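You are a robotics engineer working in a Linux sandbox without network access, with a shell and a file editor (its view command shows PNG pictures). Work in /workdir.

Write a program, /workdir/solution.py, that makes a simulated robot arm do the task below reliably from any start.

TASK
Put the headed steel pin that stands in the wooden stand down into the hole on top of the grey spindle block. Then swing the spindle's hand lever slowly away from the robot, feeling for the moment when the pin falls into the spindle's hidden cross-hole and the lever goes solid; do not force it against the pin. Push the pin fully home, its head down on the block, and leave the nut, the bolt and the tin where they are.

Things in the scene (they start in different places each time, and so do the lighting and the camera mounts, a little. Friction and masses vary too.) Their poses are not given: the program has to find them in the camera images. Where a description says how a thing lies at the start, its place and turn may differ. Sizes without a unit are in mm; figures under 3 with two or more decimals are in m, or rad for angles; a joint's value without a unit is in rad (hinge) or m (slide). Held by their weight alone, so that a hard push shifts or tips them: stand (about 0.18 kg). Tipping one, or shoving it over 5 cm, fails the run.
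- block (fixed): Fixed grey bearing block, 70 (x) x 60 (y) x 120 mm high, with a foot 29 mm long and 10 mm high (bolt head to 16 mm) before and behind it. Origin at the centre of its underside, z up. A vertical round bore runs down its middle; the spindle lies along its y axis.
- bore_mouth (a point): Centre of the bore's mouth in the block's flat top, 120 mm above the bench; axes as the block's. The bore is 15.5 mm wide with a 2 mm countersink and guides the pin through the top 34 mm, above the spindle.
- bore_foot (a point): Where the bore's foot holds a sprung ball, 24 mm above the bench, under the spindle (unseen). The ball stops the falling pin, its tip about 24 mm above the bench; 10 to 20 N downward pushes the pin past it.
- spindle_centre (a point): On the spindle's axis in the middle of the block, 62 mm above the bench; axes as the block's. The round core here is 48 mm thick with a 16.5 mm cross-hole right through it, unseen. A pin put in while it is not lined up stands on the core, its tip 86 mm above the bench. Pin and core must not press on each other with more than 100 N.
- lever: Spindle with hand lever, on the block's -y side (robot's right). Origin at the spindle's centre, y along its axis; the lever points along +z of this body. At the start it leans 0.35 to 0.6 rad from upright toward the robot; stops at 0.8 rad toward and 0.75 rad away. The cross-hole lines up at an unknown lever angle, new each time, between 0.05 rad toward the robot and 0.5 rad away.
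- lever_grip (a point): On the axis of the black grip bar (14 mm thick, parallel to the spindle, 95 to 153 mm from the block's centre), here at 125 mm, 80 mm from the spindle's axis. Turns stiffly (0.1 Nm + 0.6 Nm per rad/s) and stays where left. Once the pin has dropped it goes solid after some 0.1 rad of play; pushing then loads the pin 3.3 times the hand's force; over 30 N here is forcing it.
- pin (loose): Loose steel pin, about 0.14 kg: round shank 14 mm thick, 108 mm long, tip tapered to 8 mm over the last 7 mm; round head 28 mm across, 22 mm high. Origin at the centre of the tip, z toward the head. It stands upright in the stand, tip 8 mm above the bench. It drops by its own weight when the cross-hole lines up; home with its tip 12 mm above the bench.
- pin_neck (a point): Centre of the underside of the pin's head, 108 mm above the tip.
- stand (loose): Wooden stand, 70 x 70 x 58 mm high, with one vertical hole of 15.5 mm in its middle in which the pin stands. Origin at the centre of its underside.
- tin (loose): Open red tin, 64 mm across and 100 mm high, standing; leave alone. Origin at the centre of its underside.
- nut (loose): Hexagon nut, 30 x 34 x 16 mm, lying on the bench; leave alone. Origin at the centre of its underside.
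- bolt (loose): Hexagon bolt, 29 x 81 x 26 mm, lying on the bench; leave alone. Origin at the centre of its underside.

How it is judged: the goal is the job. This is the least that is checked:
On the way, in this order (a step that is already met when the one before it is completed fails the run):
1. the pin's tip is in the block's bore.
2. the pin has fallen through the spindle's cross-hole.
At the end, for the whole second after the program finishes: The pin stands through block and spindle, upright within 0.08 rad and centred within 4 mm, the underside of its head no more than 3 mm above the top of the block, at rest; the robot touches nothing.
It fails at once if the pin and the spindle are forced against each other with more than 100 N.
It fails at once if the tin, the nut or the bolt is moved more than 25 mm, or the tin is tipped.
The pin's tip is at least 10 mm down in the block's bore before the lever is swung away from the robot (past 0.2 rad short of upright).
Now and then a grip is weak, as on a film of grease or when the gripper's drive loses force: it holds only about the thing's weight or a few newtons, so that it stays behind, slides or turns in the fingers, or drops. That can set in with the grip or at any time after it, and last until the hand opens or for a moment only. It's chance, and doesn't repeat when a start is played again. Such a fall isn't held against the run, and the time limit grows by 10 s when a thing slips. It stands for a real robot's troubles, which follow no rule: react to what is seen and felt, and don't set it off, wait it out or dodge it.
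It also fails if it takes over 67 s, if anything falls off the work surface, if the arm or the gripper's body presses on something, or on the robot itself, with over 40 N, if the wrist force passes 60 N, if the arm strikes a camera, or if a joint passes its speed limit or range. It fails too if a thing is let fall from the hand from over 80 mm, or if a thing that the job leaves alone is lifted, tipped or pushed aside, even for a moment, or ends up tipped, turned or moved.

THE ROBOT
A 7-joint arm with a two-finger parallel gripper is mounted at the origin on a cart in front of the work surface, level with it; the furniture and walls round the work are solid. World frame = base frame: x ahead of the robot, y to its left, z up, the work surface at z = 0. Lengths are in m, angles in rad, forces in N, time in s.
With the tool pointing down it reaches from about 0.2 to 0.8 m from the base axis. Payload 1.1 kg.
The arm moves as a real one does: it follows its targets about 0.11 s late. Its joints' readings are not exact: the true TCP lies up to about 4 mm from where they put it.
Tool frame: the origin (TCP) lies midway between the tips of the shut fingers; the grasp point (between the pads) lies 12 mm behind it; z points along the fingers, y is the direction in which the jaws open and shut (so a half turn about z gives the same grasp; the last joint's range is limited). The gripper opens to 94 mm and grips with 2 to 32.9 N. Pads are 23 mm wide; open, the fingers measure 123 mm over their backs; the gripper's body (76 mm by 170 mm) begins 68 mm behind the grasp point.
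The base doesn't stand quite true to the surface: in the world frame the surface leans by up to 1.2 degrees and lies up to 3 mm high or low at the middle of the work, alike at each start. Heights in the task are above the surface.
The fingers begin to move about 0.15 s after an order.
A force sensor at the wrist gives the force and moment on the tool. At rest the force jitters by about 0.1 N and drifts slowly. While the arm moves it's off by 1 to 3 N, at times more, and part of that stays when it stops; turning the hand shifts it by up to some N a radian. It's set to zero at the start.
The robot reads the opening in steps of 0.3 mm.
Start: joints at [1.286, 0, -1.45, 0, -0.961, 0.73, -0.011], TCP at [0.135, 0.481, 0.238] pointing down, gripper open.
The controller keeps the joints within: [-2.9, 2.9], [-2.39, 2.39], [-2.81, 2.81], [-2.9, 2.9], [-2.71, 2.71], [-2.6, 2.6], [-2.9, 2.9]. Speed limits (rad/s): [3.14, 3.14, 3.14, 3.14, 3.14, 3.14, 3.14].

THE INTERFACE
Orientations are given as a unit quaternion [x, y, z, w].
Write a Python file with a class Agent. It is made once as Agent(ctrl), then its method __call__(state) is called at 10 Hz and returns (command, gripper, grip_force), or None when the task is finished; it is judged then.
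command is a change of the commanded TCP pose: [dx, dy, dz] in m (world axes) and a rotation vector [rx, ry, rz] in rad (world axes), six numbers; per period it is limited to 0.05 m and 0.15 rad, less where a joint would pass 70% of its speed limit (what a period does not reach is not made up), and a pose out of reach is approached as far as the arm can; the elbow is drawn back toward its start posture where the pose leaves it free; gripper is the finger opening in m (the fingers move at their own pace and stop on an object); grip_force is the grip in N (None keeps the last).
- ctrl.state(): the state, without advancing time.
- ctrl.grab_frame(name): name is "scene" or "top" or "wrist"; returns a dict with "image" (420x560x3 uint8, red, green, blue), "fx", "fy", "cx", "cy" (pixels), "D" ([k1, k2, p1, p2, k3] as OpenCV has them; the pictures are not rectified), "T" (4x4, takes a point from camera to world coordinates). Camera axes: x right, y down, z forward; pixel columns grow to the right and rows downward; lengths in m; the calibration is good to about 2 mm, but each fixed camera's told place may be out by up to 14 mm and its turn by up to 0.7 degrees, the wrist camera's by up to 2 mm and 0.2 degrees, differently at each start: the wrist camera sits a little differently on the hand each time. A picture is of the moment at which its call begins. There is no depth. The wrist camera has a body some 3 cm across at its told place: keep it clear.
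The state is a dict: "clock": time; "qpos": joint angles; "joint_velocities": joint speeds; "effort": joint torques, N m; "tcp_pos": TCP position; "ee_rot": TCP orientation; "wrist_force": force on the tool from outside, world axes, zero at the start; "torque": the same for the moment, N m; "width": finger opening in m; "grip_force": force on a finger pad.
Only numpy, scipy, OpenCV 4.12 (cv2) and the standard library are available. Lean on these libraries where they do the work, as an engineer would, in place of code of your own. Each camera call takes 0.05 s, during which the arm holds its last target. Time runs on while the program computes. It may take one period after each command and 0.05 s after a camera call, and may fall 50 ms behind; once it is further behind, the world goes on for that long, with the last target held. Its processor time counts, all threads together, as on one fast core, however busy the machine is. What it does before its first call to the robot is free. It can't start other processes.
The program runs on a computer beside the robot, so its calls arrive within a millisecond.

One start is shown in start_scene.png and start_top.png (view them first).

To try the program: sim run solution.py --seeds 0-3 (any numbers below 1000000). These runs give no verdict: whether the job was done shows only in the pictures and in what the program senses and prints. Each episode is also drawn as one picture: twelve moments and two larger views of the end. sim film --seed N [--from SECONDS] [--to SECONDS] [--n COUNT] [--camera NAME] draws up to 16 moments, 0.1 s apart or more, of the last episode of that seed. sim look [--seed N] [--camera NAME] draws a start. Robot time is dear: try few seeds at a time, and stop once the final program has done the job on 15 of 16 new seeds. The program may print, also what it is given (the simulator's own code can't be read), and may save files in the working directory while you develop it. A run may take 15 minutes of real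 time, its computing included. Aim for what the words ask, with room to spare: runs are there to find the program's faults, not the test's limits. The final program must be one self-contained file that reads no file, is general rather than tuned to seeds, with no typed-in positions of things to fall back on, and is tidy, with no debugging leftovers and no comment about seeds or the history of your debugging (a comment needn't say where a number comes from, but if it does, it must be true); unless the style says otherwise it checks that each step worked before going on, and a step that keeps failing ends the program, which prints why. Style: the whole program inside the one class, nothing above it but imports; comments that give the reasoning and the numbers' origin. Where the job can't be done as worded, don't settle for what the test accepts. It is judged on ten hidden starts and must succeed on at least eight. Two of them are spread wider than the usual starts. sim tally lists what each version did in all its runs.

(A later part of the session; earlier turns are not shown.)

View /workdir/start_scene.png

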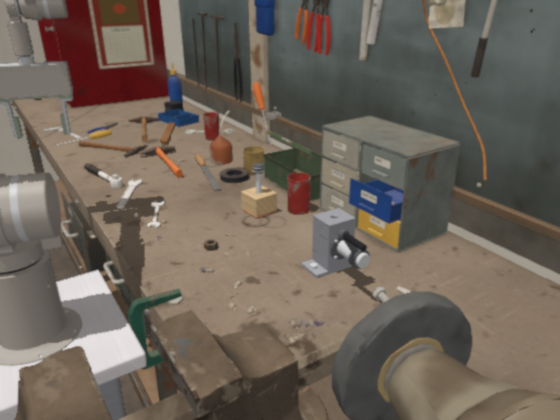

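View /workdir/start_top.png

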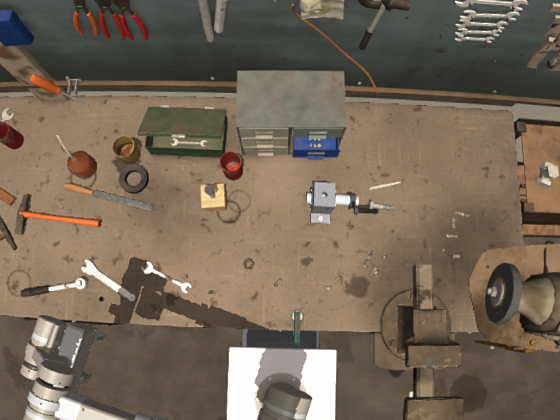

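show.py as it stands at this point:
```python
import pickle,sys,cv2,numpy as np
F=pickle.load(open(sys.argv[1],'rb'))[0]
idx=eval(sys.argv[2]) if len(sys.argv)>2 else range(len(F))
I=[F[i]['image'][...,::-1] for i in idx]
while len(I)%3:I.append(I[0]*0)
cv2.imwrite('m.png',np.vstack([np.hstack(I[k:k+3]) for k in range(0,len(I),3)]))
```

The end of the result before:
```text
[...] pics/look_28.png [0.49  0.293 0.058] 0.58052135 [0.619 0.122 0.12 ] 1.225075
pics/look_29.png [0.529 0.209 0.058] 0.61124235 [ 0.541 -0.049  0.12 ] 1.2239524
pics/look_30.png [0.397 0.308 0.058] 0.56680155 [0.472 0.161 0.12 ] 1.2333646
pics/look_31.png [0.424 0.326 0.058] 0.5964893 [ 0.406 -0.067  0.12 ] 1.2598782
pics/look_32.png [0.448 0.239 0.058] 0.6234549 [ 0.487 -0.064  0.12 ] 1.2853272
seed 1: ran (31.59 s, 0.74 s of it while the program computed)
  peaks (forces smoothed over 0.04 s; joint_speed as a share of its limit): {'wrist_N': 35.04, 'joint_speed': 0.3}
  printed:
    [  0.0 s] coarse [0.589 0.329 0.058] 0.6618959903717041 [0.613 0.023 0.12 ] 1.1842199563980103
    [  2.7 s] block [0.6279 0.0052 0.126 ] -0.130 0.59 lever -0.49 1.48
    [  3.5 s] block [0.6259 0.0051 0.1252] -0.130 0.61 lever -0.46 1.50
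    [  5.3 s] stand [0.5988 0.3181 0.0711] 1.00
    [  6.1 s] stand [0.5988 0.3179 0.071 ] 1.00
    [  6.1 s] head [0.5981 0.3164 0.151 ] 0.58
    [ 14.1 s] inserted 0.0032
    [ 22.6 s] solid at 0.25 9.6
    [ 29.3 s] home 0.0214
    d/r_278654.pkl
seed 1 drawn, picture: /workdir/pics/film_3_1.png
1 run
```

```bash
cd /workdir; cat > log.py <<'E'
import pickle,sys,numpy as np
np.set_printoptions(precision=1,suppress=True,linewidth=170,floatmode='fixed')
F,L,M,_=pickle.load(open(sys.argv[1],'rb'));a,b=map(float,sys.argv[2:4]);k=int(sys.argv[4]) if len(sys.argv)>4 else 1
for s in L[::k]:
    if a<=s['clock']<=b: print('%5.2f'%s['clock'],s['tcp_pos']*1e3,(s['cmd']-s['tcp_pos'])*1e3,s['wrist_force'],s['torque']*10,'w%.1f g%.1f'%(s['width']*1e3,s['grip_force']))
E
python3 log.py d/r_278654.pkl 7 30; python3 show.py d/r_278654.pkl 'range(4,13)'
```

View /workdir/m.png

View /workdir/pics/film_3_1.png

```text
 7.04 [592.2 316.9 167.3] [ 5.9 -0.4 -5.6] [-3.0  0.6 -0.4] [ 0.1 -0.2  0.3] w60.0 g0.0
 7.14 [597.7 316.5 165.2] [  0.4  -0.1 -13.6] [-3.4  0.6  0.2] [ 0.2 -0.2  0.1] w60.0 g0.0
 7.24 [599.0 316.8 163.8] [ -0.9  -0.4 -24.4] [-4.4 -0.0 -0.2] [-0.2  0.7  0.2] w60.0 g0.0
 7.34 [601.5 318.1 158.4] [ -3.4  -1.7 -29.1] [-4.0  0.4  0.8] [0.2 0.1 0.2] w60.0 g0.0
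 7.44 [600.1 317.4 144.8] [ -2.0  -0.9 -19.8] [-4.0  0.6  0.5] [0.0 0.4 0.1] w60.0 g0.0
 7.54 [598.5 316.6 132.4] [-0.5 -0.1 -7.3] [-4.3  0.2 -0.3] [0.1 0.4 0.2] w60.0 g0.0
 7.64 [598.0 316.3 126.4] [ 0.1  0.1 -1.4] [-3.9  0.1 -0.3] [0.1 0.3 0.2] w60.0 g0.0
 7.74 [598.4 316.5 125.8] [-0.3 -0.1 -0.8] [-3.5  0.2  0.6] [0.2 0.3 0.2] w60.0 g0.0
 7.84 [598.5 316.6 125.8] [-0.5 -0.1 -0.8] [-3.7  0.4  0.2] [0.1 0.4 0.2] w60.0 g0.0
 7.94 [598.6 316.6 125.8] [-0.5 -0.2 -0.8] [-3.5  0.2  0.3] [0.1 0.4 0.2] w55.7 g0.0
 8.04 [598.6 316.6 125.8] [-0.5 -0.2 -0.8] [-3.6  0.0  0.3] [0.1 0.3 0.3] w38.0 g0.0
 8.14 [598.7 316.7 125.8] [-0.6 -0.2 -0.8] [-3.3  0.4  0.5] [1.0 0.2 0.1] w27.3 g32.0
 8.24 [598.7 316.7 125.8] [-0.6 -0.2 -0.8] [-3.7  0.4  0.4] [0.7 0.2 0.3] w27.3 g32.0
 8.34 [598.7 316.7 125.8] [-0.6 -0.2 -0.8] [-3.4  0.3  0.4] [0.6 0.4 0.3] w27.3 g32.0
 8.44 [598.7 316.7 125.8] [-0.6 -0.2  2.3] [-3.8  0.6  0.4] [0.5 0.5 0.1] w27.3 g32.0
 8.59 [598.7 316.7 125.8] [-0.6 -0.2 10.9] [-3.5  0.4  0.4] [0.7 0.5 0.1] w27.3 g32.0
 8.69 [598.2 316.4 125.8] [-0.1  0.0 23.7] [-3.3  0.4 -0.1] [ 0.6 -0.7  0.3] w27.3 g32.0
 8.79 [595.7 315.1 129.0] [ 2.4  1.3 36.4] [-3.5  0.5 -2.7] [0.3 0.0 0.2] w27.3 g32.0
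 8.89 [595.9 315.2 142.0] [ 2.2  1.2 40.9] [-4.1 -0.3 -2.5] [0.2 0.2 0.3] w27.3 g32.0
 8.99 [597.3 315.9 161.5] [ 0.8  0.5 39.8] [-4.0 -0.2 -1.7] [-0.5  0.8  0.2] w27.3 g32.0
 9.09 [598.5 316.6 181.9] [-0.4 -0.1 37.0] [-3.9  0.3 -1.7] [0.3 0.3 0.3] w27.3 g32.0
 9.19 [598.8 316.7 201.2] [-0.8 -0.3 33.5] [-3.4  0.3 -0.6] [0.1 0.2 0.2] w27.3 g32.0
 9.29 [598.9 316.8 218.9] [-0.8 -0.3 28.6] [-3.4  1.1 -1.2] [0.2 0.3 0.2] w27.3 g32.0
 9.39 [599.0 316.8 234.8] [-0.9 -0.4 21.3] [-4.1  0.4 -1.7] [0.1 0.4 0.3] w27.3 g32.0
 9.49 [598.9 316.8 248.0] [-0.8 -0.3 11.2] [-3.9  0.7 -1.6] [0.2 0.2 0.2] w27.3 g32.0
 9.59 [598.9 316.8 257.2] [-0.4 -5.6  2.0] [-3.8  0.6 -0.6] [0.2 0.4 0.2] w27.3 g32.0
 9.74 [598.6 316.6 261.0] [  1.3 -20.0  -1.8] [-3.3  0.5 -1.2] [0.3 0.0 0.1] w27.3 g32.0
 9.84 [598.6 313.3 262.1] [  3.3 -39.0  -2.9] [-4.0  1.1 -0.7] [0.9 0.8 0.2] w27.3 g32.0
 9.94 [600.1 299.7 262.2] [  4.2 -53.5  -3.0] [-3.8  1.3 -1.6] [0.9 0.3 0.2] w27.3 g32.0
10.04 [601.9 276.9 261.5] [  5.4 -63.2  -2.3] [-2.8  0.7 -1.0] [0.7 0.5 0.2] w27.3 g32.0
10.14 [604.4 248.9 261.6] [  5.9 -70.1  -2.4] [-3.0  0.1 -0.6] [0.4 0.3 0.2] w27.3 g32.0
10.24 [607.4 216.9 262.0] [  6.2 -74.0  -2.8] [-3.5  0.6 -0.1] [0.5 0.3 0.3] w27.3 g32.0
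10.34 [610.6 182.3 262.2] [  6.1 -74.4  -3.0] [-2.8 -0.3 -1.0] [0.2 0.4 0.4] w27.3 g32.0
10.44 [613.8 146.7 262.3] [  5.8 -71.3  -3.1] [-3.9  0.2 -0.1] [0.1 0.5 0.3] w27.3 g32.0
10.54 [616.9 111.8 262.3] [  5.2 -64.5  -3.1] [-3.9 -0.4 -2.0] [0.0 0.3 0.4] w27.3 g32.0
10.64 [619.7  79.2 262.3] [  4.3 -54.2  -3.1] [-3.6 -0.5 -1.7] [-0.2  0.4  0.2] w27.3 g32.0
10.74 [622.2  50.6 262.2] [  3.2 -40.3  -3.0] [-3.6  0.2 -1.5] [-0.2  0.3  0.2] w27.3 g32.0
10.84 [623.7  27.8 262.2] [  2.2 -22.7  -3.0] [-4.4  0.4 -0.8] [-0.5  0.2  0.2] w27.3 g32.0
10.94 [624.1  12.5 262.2] [ 1.7 -7.4 -6.5] [-3.6  0.2 -0.5] [-0.7  0.2  0.2] w27.3 g32.0
11.04 [624.2   5.8 262.2] [  1.6  -0.7 -14.0] [-4.0 -0.3 -1.1] [-0.4  0.3  0.2] w27.3 g32.0
11.14 [625.2   5.0 261.2] [  0.6   0.2 -20.6] [-3.6  0.7 -0.8] [0.4 0.3 0.1] w27.3 g32.0
11.24 [626.0   5.0 254.0] [ -0.1   0.2 -16.8] [-3.7  0.9 -0.8] [0.1 0.3 0.2] w27.3 g32.0
11.34 [625.4   5.0 244.3] [ 0.5  0.2 -7.1] [-3.9  1.0 -1.5] [0.3 0.4 0.1] w27.3 g32.0
11.44 [625.1   5.0 238.9] [ 0.7  0.2 -1.7] [-3.8 -0.1 -1.7] [0.1 0.6 0.3] w27.3 g32.0
11.54 [625.6   5.0 238.1] [ 0.3  0.2 -0.9] [-3.9  0.3 -1.0] [0.2 0.3 0.3] w27.3 g32.0
11.69 [625.9   5.0 238.1] [-0.0  0.2 -0.9] [-3.8  0.3 -1.2] [0.2 0.4 0.3] w27.3 g32.0
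11.79 [625.9   5.0 238.1] [-0.1  0.2 -0.9] [-3.7  0.2 -1.3] [0.3 0.3 0.2] w27.3 g32.0
11.89 [626.0   5.0 238.1] [-0.1  0.2 -2.9] [-3.5  0.2 -1.2] [0.2 0.4 0.3] w27.3 g32.0
11.99 [626.2   5.0 238.1] [-0.3  0.2 -4.9] [-3.5 -0.1 -0.9] [0.2 0.5 0.3] w27.3 g32.0
12.09 [626.4   5.0 236.7] [-0.5  0.2 -5.5] [-3.4  0.3 -1.2] [0.2 0.5 0.2] w27.3 g32.0
12.19 [626.1   5.0 234.5] [-0.2  0.2 -5.3] [-3.9  0.6 -0.9] [0.1 0.4 0.3] w27.3 g32.0
12.29 [626.0   5.0 232.5] [-0.2  0.2 -5.3] [-3.6  0.4 -0.8] [0.2 0.4 0.3] w27.3 g32.0
12.39 [626.0   5.0 230.0] [-0.2  0.2 -4.8] [-3.4 -0.1 -1.3] [-0.0  0.4  0.3] w27.3 g32.0
12.49 [626.0   5.4 227.7] [-0.1 -0.2 -4.5] [-4.0 -0.4 -0.2] [-2.2  0.6  0.2] w27.3 g32.0
12.59 [626.0   5.3 226.1] [-0.2 -0.3 -4.9] [-4.0 -1.8  0.9] [-7.8  1.6  0.1] w27.3 g32.0
12.69 [625.8   5.2 224.1] [ 0.0 -0.8 -4.9] [-4.4 -3.3  0.1] [-11.2   1.6   0.1] w27.3 g32.1
12.79 [625.8   5.2 222.2] [ 0.0 -1.4 -5.0] [-4.5 -4.0 -0.2] [-12.5   1.9   0.1] w27.3 g32.1
12.89 [625.8   5.2 220.3] [ 0.0 -2.1 -5.1] [-4.0 -4.2 -0.5] [-12.8   2.0   0.0] w27.3 g32.1
12.99 [625.9   5.1 218.3] [-0.1 -2.7 -5.1] [-4.0 -3.8 -0.2] [-12.0   1.9   0.0] w27.3 g32.1
13.09 [626.0   4.4 215.8] [-0.2 -2.0 -4.6] [-3.9 -0.5 -1.1] [-3.7  1.0  0.2] w27.3 g32.0
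13.19 [626.1   4.0 213.7] [-0.3 -1.5 -4.5] [-3.9  0.4 -1.2] [0.1 0.4 0.2] w27.3 g32.0
13.29 [626.2   3.7 211.8] [-0.3 -1.2 -4.6] [-3.6  0.7 -1.0] [0.1 0.3 0.1] w27.3 g32.0
13.39 [626.1   3.4 210.0] [-0.3 -1.0 -4.8] [-3.8  0.6 -1.2] [0.1 0.2 0.2] w27.3 g32.0
13.49 [626.1   3.2 208.0] [-0.2 -0.8 -4.8] [-3.9  0.4 -1.1] [0.2 0.3 0.1] w27.3 g32.0
13.59 [626.1   3.1 206.1] [-0.2 -0.6 -4.9] [-3.7  0.0 -1.1] [0.2 0.4 0.1] w27.3 g32.0
13.69 [626.0   3.0 204.1] [-0.2 -0.5 -4.9] [-3.6  0.4 -1.2] [0.1 0.3 0.2] w27.3 g32.0
13.79 [626.0   3.0 202.1] [-0.2 -0.5 -4.9] [-3.5  0.5 -1.4] [0.5 0.5 0.1] w27.3 g32.0
13.89 [626.0   3.0 200.1] [-0.2 -0.5 -4.9] [-3.7  0.3 -1.4] [0.4 0.3 0.1] w27.3 g32.0
13.99 [626.3   2.9 198.5] [-0.4 -0.5 -5.3] [-3.9  0.3  4.6] [0.1 1.2 0.1] w27.3 g32.0
14.09 [627.3   2.9 198.4] [-1.4 -0.4  1.0] [-5.0  0.1 11.0] [-0.7  3.6  0.2] w27.3 g32.0
14.19 [627.8   2.8 198.3] [-1.9 -0.4  1.1] [-5.3  0.1 13.0] [-0.7  4.6  0.0] w27.3 g32.0
14.34 [627.2   2.8 198.3] [-1.3 -0.4  1.0] [-5.0  0.4 12.7] [-0.0  3.1  0.3] w27.3 g32.0
14.44 [626.8   2.8 197.6] [-0.9 -0.4  1.8] [-4.8  0.5 -2.1] [0.2 0.9 0.3] w31.9 g0.0
14.54 [626.8   2.8 197.8] [-0.9 -0.4  1.5] [-3.7  0.6  0.9] [0.1 0.1 0.3] w49.6 g0.0
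14.64 [626.3   2.8 197.6] [-0.5 -0.4  1.7] [-3.6  0.6 -0.2] [0.1 0.1 0.2] w58.6 g0.0
14.74 [625.4   2.8 197.6] [ 0.5 -0.4  5.9] [-3.8  0.2  0.5] [0.2 0.4 0.3] w59.7 g0.0
14.84 [625.2   2.8 198.5] [ 0.7 -0.4 15.1] [-3.6  0.5 -0.0] [0.2 0.5 0.2] w60.0 g0.0
14.94 [625.2   2.9 202.9] [ 0.6 -0.4 24.0] [-4.1  0.1 -0.7] [0.1 0.3 0.2] w60.0 g0.0
15.04 [625.4   2.9 211.8] [ 0.4 -0.4 28.3] [-3.7  0.2 -0.3] [-0.1  0.2  0.3] w60.0 g0.0
15.14 [625.9   2.9 223.9] [-0.1 -0.4 26.4] [-3.7  0.0 -0.0] [0.0 0.2 0.2] w60.0 g0.0
15.24 [626.3   2.8 236.8] [-0.5 -0.4 17.5] [-3.5  0.4 -0.3] [0.1 0.2 0.1] w60.0 g0.0
15.34 [626.7   2.8 248.3] [-0.9 -0.4  6.0] [-3.6 -0.0 -0.1] [0.1 0.1 0.2] w60.0 g0.0
15.44 [626.7   2.8 254.1] [-0.9 -0.4  0.2] [-3.5  0.2  0.7] [0.2 0.3 0.2] w60.0 g0.0
15.54 [626.2   2.8 254.9] [-3.2 -4.3 -0.6] [-3.7  0.2 -0.2] [-0.0  0.3  0.2] w60.0 g0.0
15.69 [626.1   2.7 255.7] [-10.5 -14.4  -1.3] [-3.2  0.7 -0.7] [0.3 0.2 0.2] w60.0 g0.0
15.79 [624.1  -1.1 258.5] [-19.4 -25.7  -4.1] [-3.2  1.1 -0.0] [ 0.5 -0.0  0.2] w55.7 g0.0
15.89 [617.0 -10.9 258.1] [-25.2 -33.7  -3.7] [-3.4  0.8 -0.5] [0.3 0.1 0.2] w38.0 g0.0
15.99 [605.6 -25.6 257.1] [-27.4 -37.6  -2.8] [-3.5  0.2 -0.2] [0.4 0.1 0.1] w17.7 g0.0
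16.09 [593.0 -43.1 257.3] [-27.6 -38.0  -3.0] [-4.4 -0.1 -0.6] [0.1 0.3 0.2] w2.6 g0.0
16.19 [579.7 -61.5 257.7] [-25.2 -34.5  -3.3] [-4.0  0.3 -0.4] [0.2 0.3 0.1] w0.6 g0.0
16.29 [566.9 -79.2 257.9] [-19.9 -27.2  -3.5] [-3.6  0.6  0.3] [-0.0  0.4  0.2] w0.6 g0.0
16.39 [556.1 -94.3 257.8] [-11.8 -16.0  -3.5] [-3.6  0.6  0.0] [-0.2  0.5  0.1] w0.6 g0.0
16.49 [ 548.4 -104.9  257.1] [-4.1 -5.4 -8.3] [-4.4 -0.0 -0.0] [-0.1  0.5  0.3] w0.6 g0.0
16.59 [ 545.2 -109.7  255.6] [ -1.0  -0.5 -21.2] [-4.0  0.2  0.4] [-0.2  0.5  0.2] w0.6 g0.0
16.69 [ 544.4 -110.3  249.5] [ -0.2   0.1 -35.5] [-3.1  0.2  1.0] [0.1 0.3 0.1] w0.6 g0.0
16.79 [ 543.2 -110.1  236.2] [  1.0  -0.2 -45.5] [-3.9  0.5  0.4] [0.2 0.3 0.3] w0.6 g0.0
16.89 [ 543.3 -110.1  218.4] [  1.0  -0.2 -51.2] [-3.3  0.4  0.5] [0.2 0.5 0.3] w0.6 g0.0
16.99 [ 543.4 -110.1  197.2] [  0.8  -0.1 -50.4] [-4.2  0.4  0.9] [0.1 0.3 0.0] w0.6 g0.0
17.09 [ 543.2 -110.1  174.1] [  1.1  -0.2 -41.7] [-3.8  0.4 -0.3] [0.1 0.2 0.1] w0.6 g0.0
17.19 [ 542.9 -110.0  153.4] [  1.4  -0.3 -26.5] [-3.8  1.1 -1.2] [0.0 0.4 0.1] w0.6 g0.0
17.29 [ 543.1 -110.1  137.7] [  1.2  -0.2 -10.8] [-3.5 -0.1 -0.8] [0.1 0.4 0.3] w0.6 g0.0
17.39 [ 543.2 -110.1  129.9] [ 1.0 -0.2 -3.0] [-3.7 -0.1 -0.9] [0.0 0.4 0.3] w0.6 g0.0
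17.49 [ 544.0 -110.2  128.6] [ 0.3 -0.0 -1.7] [-3.4  0.2  0.1] [0.1 0.3 0.1] w0.6 g0.0
17.64 [ 544.3 -110.3  128.3] [-0.0  0.0 -1.4] [-3.8  0.4  0.0] [0.1 0.3 0.2] w0.6 g0.0
17.74 [ 544.2 -110.3  128.1] [-0.0  0.0 -1.2] [-3.7  0.7  0.0] [0.2 0.3 0.2] w0.6 g0.0
17.84 [ 544.2 -110.3  127.9] [ 7.0 -0.9 -3.6] [-3.8  0.6  0.1] [-0.0  0.3  0.3] w0.6 g0.0
17.94 [ 544.5 -110.4  126.4] [ 8.8 -1.1 -1.0] [-3.6  0.6  0.7] [0.2 0.3 0.3] w0.6 g0.0
18.04 [ 547.7 -111.0  122.1] [ 7.7 -0.7  4.4] [-3.6  0.6 -0.5] [0.2 0.2 0.0] w0.6 g0.0
18.14 [ 551.1 -111.8  122.7] [ 6.5 -0.3  4.9] [-3.6  0.2 -0.3] [0.2 0.2 0.3] w0.6 g0.0
18.24 [ 554.4 -112.4  125.5] [5.4 0.2 3.1] [-3.6  0.6  0.4] [0.1 0.2 0.4] w0.6 g0.0
18.34 [ 557.1 -113.0  127.7] [4.9 0.5 1.8] [-3.5  0.6  0.2] [0.0 0.3 0.2] w0.6 g0.0
18.44 [ 559.4 -113.5  129.1] [4.8 0.6 1.2] [-3.9  0.6  0.1] [0.3 0.5 0.3] w0.6 g0.1
18.54 [ 560.2 -113.7  129.5] [6.2 0.5 1.7] [-6.5  1.2  0.0] [1.5 4.9 0.4] w0.6 g1.3
18.64 [ 561.8 -113.7  130.3] [6.9 0.3 1.6] [-7.7 -0.8  0.7] [-1.9  7.7  0.3] w0.6 g1.9
18.74 [ 564.2 -113.9  131.4] [6.8 0.1 1.1] [-9.4 -2.6  1.5] [-5.3 10.0 -0.1] w0.6 g2.5
18.84 [ 566.7 -114.2  132.5] [6.5 0.1 0.6] [-9.5 -2.4  2.4] [-5.5 10.1  0.0] w0.6 g2.5
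18.94 [ 569.2 -114.5  133.5] [ 5.1  0.3 -0.2] [-9.4 -2.8  3.1] [-5.2 10.2  0.1] w0.6 g2.6
19.04 [ 571.6 -114.8  134.3] [ 3.7  0.5 -0.8] [-9.3 -2.4  3.5] [-4.5  9.8 -0.0] w0.6 g2.5
19.14 [ 573.5 -114.9  134.8] [ 2.8  0.5 -1.0] [-8.0 -1.6  2.9] [-2.9  7.8  0.0] w0.6 g2.0
19.24 [ 575.1 -114.9  134.9] [ 2.2  0.3 -1.0] [-7.4 -1.1  2.6] [-2.6  6.9  0.2] w0.6 g1.8
19.34 [ 576.4 -114.6  134.9] [ 1.9 -0.1 -0.8] [-7.2 -1.0  1.9] [-2.3  6.1  0.2] w0.6 g1.6
19.44 [ 577.5 -114.5  134.9] [ 1.8 -0.3 -0.6] [-6.8 -1.0  1.8] [-2.2  5.7  0.1] w0.6 g1.5
19.54 [ 578.6 -114.5  135.0] [ 1.8 -0.5 -0.6] [-6.9 -1.4  1.9] [-1.9  5.5  0.1] w0.6 g1.4
19.64 [ 579.6 -114.4  135.0] [ 1.8 -0.7 -0.4] [-6.9 -0.2  0.9] [-0.2  3.8  0.3] w0.6 g0.6
19.74 [ 580.6 -114.4  135.1] [ 1.9 -0.8 -0.4] [-6.7 -0.4  1.5] [-0.5  5.1  0.0] w0.6 g1.3
19.84 [ 581.6 -114.6  135.3] [ 1.9 -0.8 -0.5] [-6.5 -0.1  1.5] [-0.3  4.9  0.2] w0.6 g1.3
19.94 [ 582.6 -114.8  135.6] [ 1.8 -0.8 -0.7] [-6.5  0.4  1.6] [0.3 4.9 0.1] w0.6 g1.3
20.04 [ 583.7 -114.9  135.8] [ 1.8 -0.8 -0.8] [-6.9 -0.2  1.1] [-0.5  3.8  0.3] w0.6 g0.7
20.14 [ 584.7 -115.0  135.6] [ 1.8 -0.8 -0.6] [-6.5  0.7  0.8] [0.9 3.4 0.5] w0.6 g0.6
20.24 [ 585.6 -115.2  135.6] [ 1.9 -0.7 -0.5] [-6.4  0.9  0.6] [1.0 3.4 0.3] w0.6 g0.6
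20.34 [ 586.7 -115.3  135.8] [ 1.9 -0.8 -0.6] [-6.1  0.4  0.9] [-0.0  4.4  0.4] w0.6 g1.1
20.44 [ 587.7 -115.4  135.9] [ 1.9 -0.7 -0.7] [-5.9  0.9  1.0] [0.8 4.4 0.4] w0.6 g1.2
20.54 [ 589.0 -115.7  136.1] [ 1.6 -0.6 -0.9] [-5.8  1.3  1.6] [1.8 3.8 0.5] w0.6 g1.1
20.64 [ 590.2 -115.7  136.2] [ 1.5 -0.8 -1.0] [-5.7 -0.1  1.5] [-0.7  3.6  0.2] w0.6 g0.9
20.74 [ 591.1 -115.5  136.1] [ 1.6 -1.0 -0.9] [-5.1  0.1  0.8] [-0.0  2.1  0.2] w0.6 g0.5
20.84 [ 592.2 -115.6  136.0] [ 1.5 -1.1 -0.9] [-5.1 -0.1  0.9] [-0.4  2.3  0.2] w0.6 g0.5
20.94 [ 593.3 -115.8  136.1] [ 1.5 -1.1 -1.0] [-5.0  0.4  0.8] [0.2 2.3 0.2] w0.6 g0.6
21.04 [ 594.0 -115.9  136.1] [ 1.8 -1.1 -1.1] [-5.6  0.6  1.8] [0.7 3.0 0.2] w0.6 g0.8
21.14 [ 595.1 -116.1  136.0] [ 1.7 -1.1 -1.0] [-5.2  0.6  0.9] [0.7 2.5 0.3] w0.6 g0.6
21.24 [ 596.1 -116.2  135.9] [ 1.8 -1.0 -1.0] [-4.8  0.6  1.1] [0.7 2.4 0.2] w0.6 g0.6
21.34 [ 596.9 -116.4  135.8] [ 2.0 -1.0 -1.0] [-5.5  0.9  1.0] [0.8 3.1 0.1] w0.6 g0.8
21.44 [ 597.8 -116.5  135.6] [ 2.2 -1.0 -0.9] [-5.9  0.6  0.7] [0.6 2.8 0.5] w0.6 g0.5
21.54 [ 598.7 -116.7  135.5] [ 2.2 -1.0 -0.9] [-5.9  0.9  1.4] [1.1 3.9 0.3] w0.6 g1.0
21.64 [ 599.8 -116.8  135.5] [ 2.2 -1.0 -1.0] [-5.9  0.9  1.6] [1.2 5.6 0.0] w0.6 g1.8
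21.74 [ 600.9 -117.0  135.4] [ 2.1 -1.0 -1.0] [-6.3  0.6  1.2] [0.8 4.0 0.3] w0.6 g1.1
21.84 [ 602.0 -117.1  135.3] [ 2.0 -0.9 -1.1] [-6.3  0.9  1.6] [0.8 4.3 0.4] w0.6 g1.1
21.94 [ 603.0 -117.2  135.2] [ 2.0 -0.9 -1.2] [-6.4  0.5  1.8] [0.9 4.6 0.4] w0.6 g1.3
22.04 [ 603.9 -117.4  135.0] [ 2.1 -1.0 -1.2] [-6.5  0.7  2.0] [0.9 5.1 0.4] w0.6 g1.4
22.14 [ 604.7 -117.5  134.9] [ 2.4 -1.0 -1.3] [-8.9  1.3  1.2] [1.0 5.9 0.5] w0.6 g0.8
22.24 [ 605.7 -117.6  134.8] [ 2.4 -1.0 -1.3] [-7.6  0.8  3.2] [1.2 7.2 0.5] w0.6 g2.0
22.34 [ 606.6 -117.7  134.6] [ 2.5 -1.0 -1.4] [-8.7  0.9  4.2] [1.1 8.9 0.4] w0.6 g2.5
22.44 [ 607.1 -117.8  134.5] [ 3.0 -1.1 -1.6] [-10.0   0.9   5.7] [ 1.3 11.3  0.5] w0.6 g3.2
22.54 [ 607.4 -117.8  134.5] [ 3.6 -1.2 -1.8] [-11.6   1.2   7.1] [ 1.4 13.8  0.6] w0.6 g3.9
22.64 [ 607.7 -117.9  134.4] [ 0.3 -0.7 -1.7] [-13.4   1.0   8.6] [ 2.0 16.5  0.6] w0.6 g4.7
22.74 [ 607.9 -117.9  134.4] [-5.6  0.0 -1.7] [-13.9   1.1   9.0] [ 2.1 17.7  0.8] w0.6 g5.1
22.84 [ 607.8 -117.9  134.3] [-8.6  0.4 -1.6] [-11.5   1.2   8.2] [ 1.4 13.7  0.7] w0.6 g4.0
22.94 [ 606.9 -117.6  133.5] [-7.7  0.2  4.1] [-5.7  0.8  2.2] [0.4 3.9 0.2] w0.6 g1.0
23.09 [ 603.8 -117.0  133.3] [-4.7 -0.4 16.9] [-3.7  0.7 -0.6] [0.1 0.2 0.1] w0.6 g0.0
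23.19 [ 601.4 -116.5  136.6] [-2.2 -0.9 31.7] [-2.8  0.2 -0.4] [ 0.0 -0.1  0.1] w0.6 g0.0
23.29 [ 597.2 -115.7  145.8] [ 2.0 -1.8 43.1] [-3.9  0.3 -0.4] [0.1 0.6 0.2] w0.6 g0.0
23.39 [ 598.4 -115.9  165.5] [ 0.8 -1.5 44.1] [-4.2  0.3 -0.2] [0.1 0.2 0.2] w0.6 g0.0
23.49 [ 599.7 -116.2  188.1] [-0.5 -1.3 39.6] [-3.4 -0.9 -0.9] [0.0 0.4 0.2] w0.6 g0.0
23.59 [ 600.1 -116.2  209.0] [-0.9 -1.2 31.4] [-4.1  0.1  0.6] [0.1 0.2 0.1] w0.6 g0.0
23.69 [ 600.3 -116.3  227.0] [-1.1 -1.1 18.2] [-3.5  0.5  0.1] [0.1 0.2 0.1] w0.6 g0.0
23.79 [ 600.4 -116.3  239.9] [-0.0  4.1  5.3] [-3.6 -0.1  0.8] [0.0 0.2 0.2] w0.6 g0.0
23.89 [ 600.2 -116.3  245.5] [ 3.1 18.0 -0.3] [-3.6  0.0  0.3] [-0.2  0.3  0.2] w0.6 g0.0
23.99 [ 600.5 -112.1  246.3] [ 7.1 33.5 -1.1] [-3.5  0.4  0.0] [-0.5  0.4  0.3] w0.6 g0.0
24.09 [602.8 -99.1 247.1] [ 9.7 42.9 -1.9] [-4.1  0.1 -0.1] [-0.2  0.4  0.3] w0.6 g0.0
24.19 [606.5 -79.5 249.4] [11.0 45.9 -4.2] [-3.8 -0.4  1.2] [-0.0  0.4  0.2] w0.6 g0.0
24.29 [610.3 -57.2 250.4] [11.4 43.2 -5.2] [-2.9 -0.0  0.6] [0.1 0.4 0.3] w0.6 g0.0
24.39 [614.9 -34.9 250.4] [ 9.8 34.8 -5.2] [-4.1 -0.4 -0.3] [0.4 0.3 0.2] w0.6 g0.0
24.49 [619.2 -15.3 250.2] [ 6.7 20.4 -5.0] [-2.8  0.8 -0.2] [0.4 0.3 0.3] w0.6 g0.0
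24.59 [623.1  -1.0 249.3] [ 2.8  6.2 -4.1] [-3.9  0.6 -0.2] [0.6 0.1 0.3] w0.6 g0.0
24.69 [624.9   5.5 247.7] [ 1.0 -0.4 -2.5] [-3.6  0.9 -0.3] [0.5 0.4 0.2] w0.6 g0.0
24.79 [625.3   6.3 246.8] [ 0.5 -1.2 -1.6] [-3.6  0.4 -0.0] [0.3 0.2 0.2] w0.6 g0.0
24.89 [625.6   5.9 246.5] [ 0.3 -0.7 -5.4] [-3.9  0.1  0.1] [-0.1  0.2  0.1] w0.6 g0.0
25.04 [625.9   5.9 246.3] [ -0.1  -0.7 -16.0] [-3.8  0.2  0.3] [0.0 0.2 0.2] w0.6 g0.0
25.14 [628.0   5.9 245.4] [ -2.1  -0.7 -29.8] [-3.1  0.3  1.5] [0.0 0.1 0.1] w0.6 g0.0
25.24 [628.6   5.9 235.7] [ -2.7  -0.7 -36.0] [-3.7 -0.1  1.2] [0.2 0.3 0.1] w0.6 g0.0
25.34 [627.3   5.9 219.2] [ -1.4  -0.7 -34.1] [-3.9  0.3  0.1] [0.0 0.3 0.2] w0.6 g0.0
25.44 [626.3   5.9 201.8] [ -0.4  -0.7 -27.4] [-4.0 -0.1  0.1] [0.1 0.4 0.1] w0.6 g0.0
25.54 [625.7   5.9 186.6] [  0.1  -0.7 -16.4] [-3.8 -0.1 -1.0] [0.1 0.4 0.2] w0.6 g0.0
25.64 [625.4   5.9 175.8] [ 0.5 -0.7 -5.6] [-3.6  0.1 -0.4] [0.1 0.3 0.2] w0.6 g0.0
25.74 [625.4   5.9 171.2] [ 0.4 -0.7 -1.0] [-3.7  0.0 -0.3] [0.1 0.5 0.2] w0.6 g0.0
25.84 [626.0   5.9 170.8] [-0.1 -0.7 -0.6] [-3.5  0.4  0.1] [0.1 0.2 0.2] w0.6 g0.0
25.94 [626.1   5.9 170.8] [-0.2 -0.7 -0.6] [-3.7  0.4  0.4] [0.2 0.3 0.3] w0.6 g0.0
26.04 [626.1   5.9 170.8] [-0.3 -0.7 -1.6] [-3.7  0.3  0.2] [0.0 0.3 0.3] w0.6 g0.0
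26.14 [626.2   5.9 170.8] [-0.4 -0.7 -2.6] [-3.6  0.2 -0.1] [0.2 0.2 0.2] w0.6 g0.0
26.24 [626.5   5.9 170.7] [-0.6 -0.7 -3.5] [-3.4  0.4  0.1] [0.2 0.3 0.1] w0.6 g0.0
26.34 [626.1   5.9 169.6] [-0.2 -0.7 -3.4] [-3.5  0.6  0.1] [0.0 0.4 0.3] w0.6 g0.0
26.44 [626.0   5.9 168.7] [-0.1 -0.7 -3.5] [-3.7  0.3 -0.0] [0.1 0.3 0.1] w0.6 g0.0
26.54 [626.2   5.9 167.8] [-0.4 -0.7 -3.6] [-3.8  0.3 -0.1] [0.1 0.4 0.1] w0.6 g0.0
26.64 [626.1   5.9 166.2] [-0.2 -0.7 -3.0] [-3.7  0.3  0.3] [0.3 0.2 0.2] w0.6 g0.0
26.74 [626.0   5.9 165.0] [-0.1 -0.7 -2.8] [-3.7  0.1  0.1] [0.1 0.3 0.2] w0.6 g0.0
26.84 [626.0   5.9 164.0] [-0.1 -0.7 -2.8] [-3.9  0.3  0.2] [0.2 0.3 0.3] w0.6 g0.0
26.94 [626.0   5.9 163.0] [-0.2 -0.7 -2.8] [-3.9  0.5  0.1] [-0.2  0.4  0.4] w0.6 g0.0
27.04 [626.0   5.9 162.0] [-0.2 -0.7 -2.8] [-3.7  0.4  0.3] [0.2 0.3 0.3] w0.6 g0.0
27.14 [626.0   5.9 161.0] [-0.2 -0.7 -2.8] [-3.7  0.2  0.1] [0.2 0.2 0.2] w0.6 g0.0
27.24 [626.0   5.9 160.1] [-0.2 -0.7 -2.9] [-3.7  0.5  0.3] [0.2 0.3 0.1] w0.6 g0.0
27.34 [626.0   5.9 159.1] [-0.2 -0.7 -2.9] [-3.5  0.4  0.1] [0.2 0.3 0.2] w0.6 g0.0
27.44 [626.1   5.9 158.3] [-0.2 -0.7 -3.1] [-4.3  0.8  2.1] [0.7 1.2 0.2] w0.6 g1.0
27.54 [626.1   5.9 157.7] [-0.2 -0.7 -3.5] [-4.2  0.8  2.5] [1.0 1.8 0.2] w0.6 g1.2
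27.64 [626.0   5.9 156.7] [-0.2 -0.7 -3.5] [-4.6  1.0  2.9] [1.4 2.5 0.2] w0.6 g1.5
27.74 [626.0   5.9 155.5] [-0.1 -0.7 -3.3] [-5.0  0.9  3.4] [1.2 2.6 0.2] w0.6 g1.4
27.84 [625.9   5.9 154.1] [-0.1 -0.7 -2.9] [-4.6  1.1  2.4] [1.4 2.0 0.1] w0.6 g1.1
27.94 [625.9   5.9 152.9] [-0.0 -0.7 -2.7] [-4.5  1.2  2.5] [1.4 2.1 0.2] w0.6 g1.1
28.04 [625.9   5.9 151.8] [-0.0 -0.7 -2.6] [-4.3  1.0  1.7] [1.4 1.9 0.2] w0.6 g0.8
28.14 [626.0   5.9 150.8] [-0.2 -0.7 -2.6] [-3.9  0.8  1.5] [1.3 1.3 0.4] w0.6 g0.6
28.24 [626.1   5.9 149.8] [-0.2 -0.7 -2.6] [-3.9  0.8  1.1] [1.2 0.9 0.1] w0.6 g0.5
28.34 [626.1   5.9 148.9] [-0.3 -0.7 -2.7] [-3.6  0.8  0.9] [1.3 0.7 0.1] w0.6 g0.4
28.44 [626.1   5.9 147.9] [-0.2 -0.7 -2.7] [-3.7  0.7  1.0] [1.3 0.6 0.0] w0.6 g0.4
28.54 [626.1   5.9 147.1] [-0.2 -0.7 -2.9] [-4.3  0.6  3.5] [1.8 1.5 0.1] w0.6 g1.9
28.64 [626.1   5.9 147.0] [-0.3 -0.8 -3.8] [-5.5  0.9  6.7] [2.0 4.2 0.3] w0.6 g3.4
28.74 [626.1   5.9 146.9] [-0.3 -0.8 -4.7] [-6.9  1.4 10.6] [2.2 6.5 0.2] w0.6 g5.2
28.84 [626.1   5.9 146.9] [-0.3 -0.8 -5.7] [-8.0  1.3 14.2] [2.0 8.7 0.1] w0.6 g7.0
28.94 [626.1   5.9 146.8] [-0.3 -0.8 -6.6] [-9.0  1.3 17.8] [ 2.1 11.2  0.1] w0.6 g8.8
29.04 [626.1   5.9 146.8] [-0.3 -0.8 -7.6] [-10.3   1.5  21.4] [ 2.4 13.5  0.2] w0.6 g10.6
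29.14 [626.1   5.9 146.7] [-0.3 -0.8 -8.5] [-11.6   1.6  25.0] [ 2.3 15.9  0.1] w0.6 g12.5
29.24 [626.1   5.9 146.7] [-0.3 -0.8 -9.5] [-12.7   1.9  28.5] [ 2.3 18.4 -0.0] w0.6 g14.3
29.34 [626.1   5.9 146.6] [-0.3 -0.8 -5.0] [-14.2   1.6  32.1] [ 2.3 20.7  0.0] w0.6 g16.1
29.44 [626.1   5.9 146.6] [-0.3 -0.8  6.1] [-14.5   1.8  33.3] [ 2.3 21.8 -0.0] w0.6 g16.6
29.54 [626.1   5.9 146.7] [-0.2 -0.8 20.5] [-11.1   1.6  26.2] [ 2.2 15.3  0.1] w0.6 g13.1
29.64 [625.7   5.7 148.1] [ 0.2 -0.6 33.6] [-3.3  0.4 -0.9] [0.2 0.2 0.2] w0.6 g0.0
29.74 [623.6   5.0 156.8] [ 2.3  0.2 35.9] [-4.0  0.6 -0.7] [0.1 0.5 0.2] w0.6 g0.0
29.84 [624.9   4.8 173.5] [ 0.9  0.3 23.7] [-3.2  0.0  0.2] [0.3 0.1 0.3] w0.6 g0.0
29.94 [626.6   4.8 188.8] [-0.7  0.3  8.4] [-3.4  0.6  0.6] [0.1 0.2 0.1] w0.6 g0.0
```

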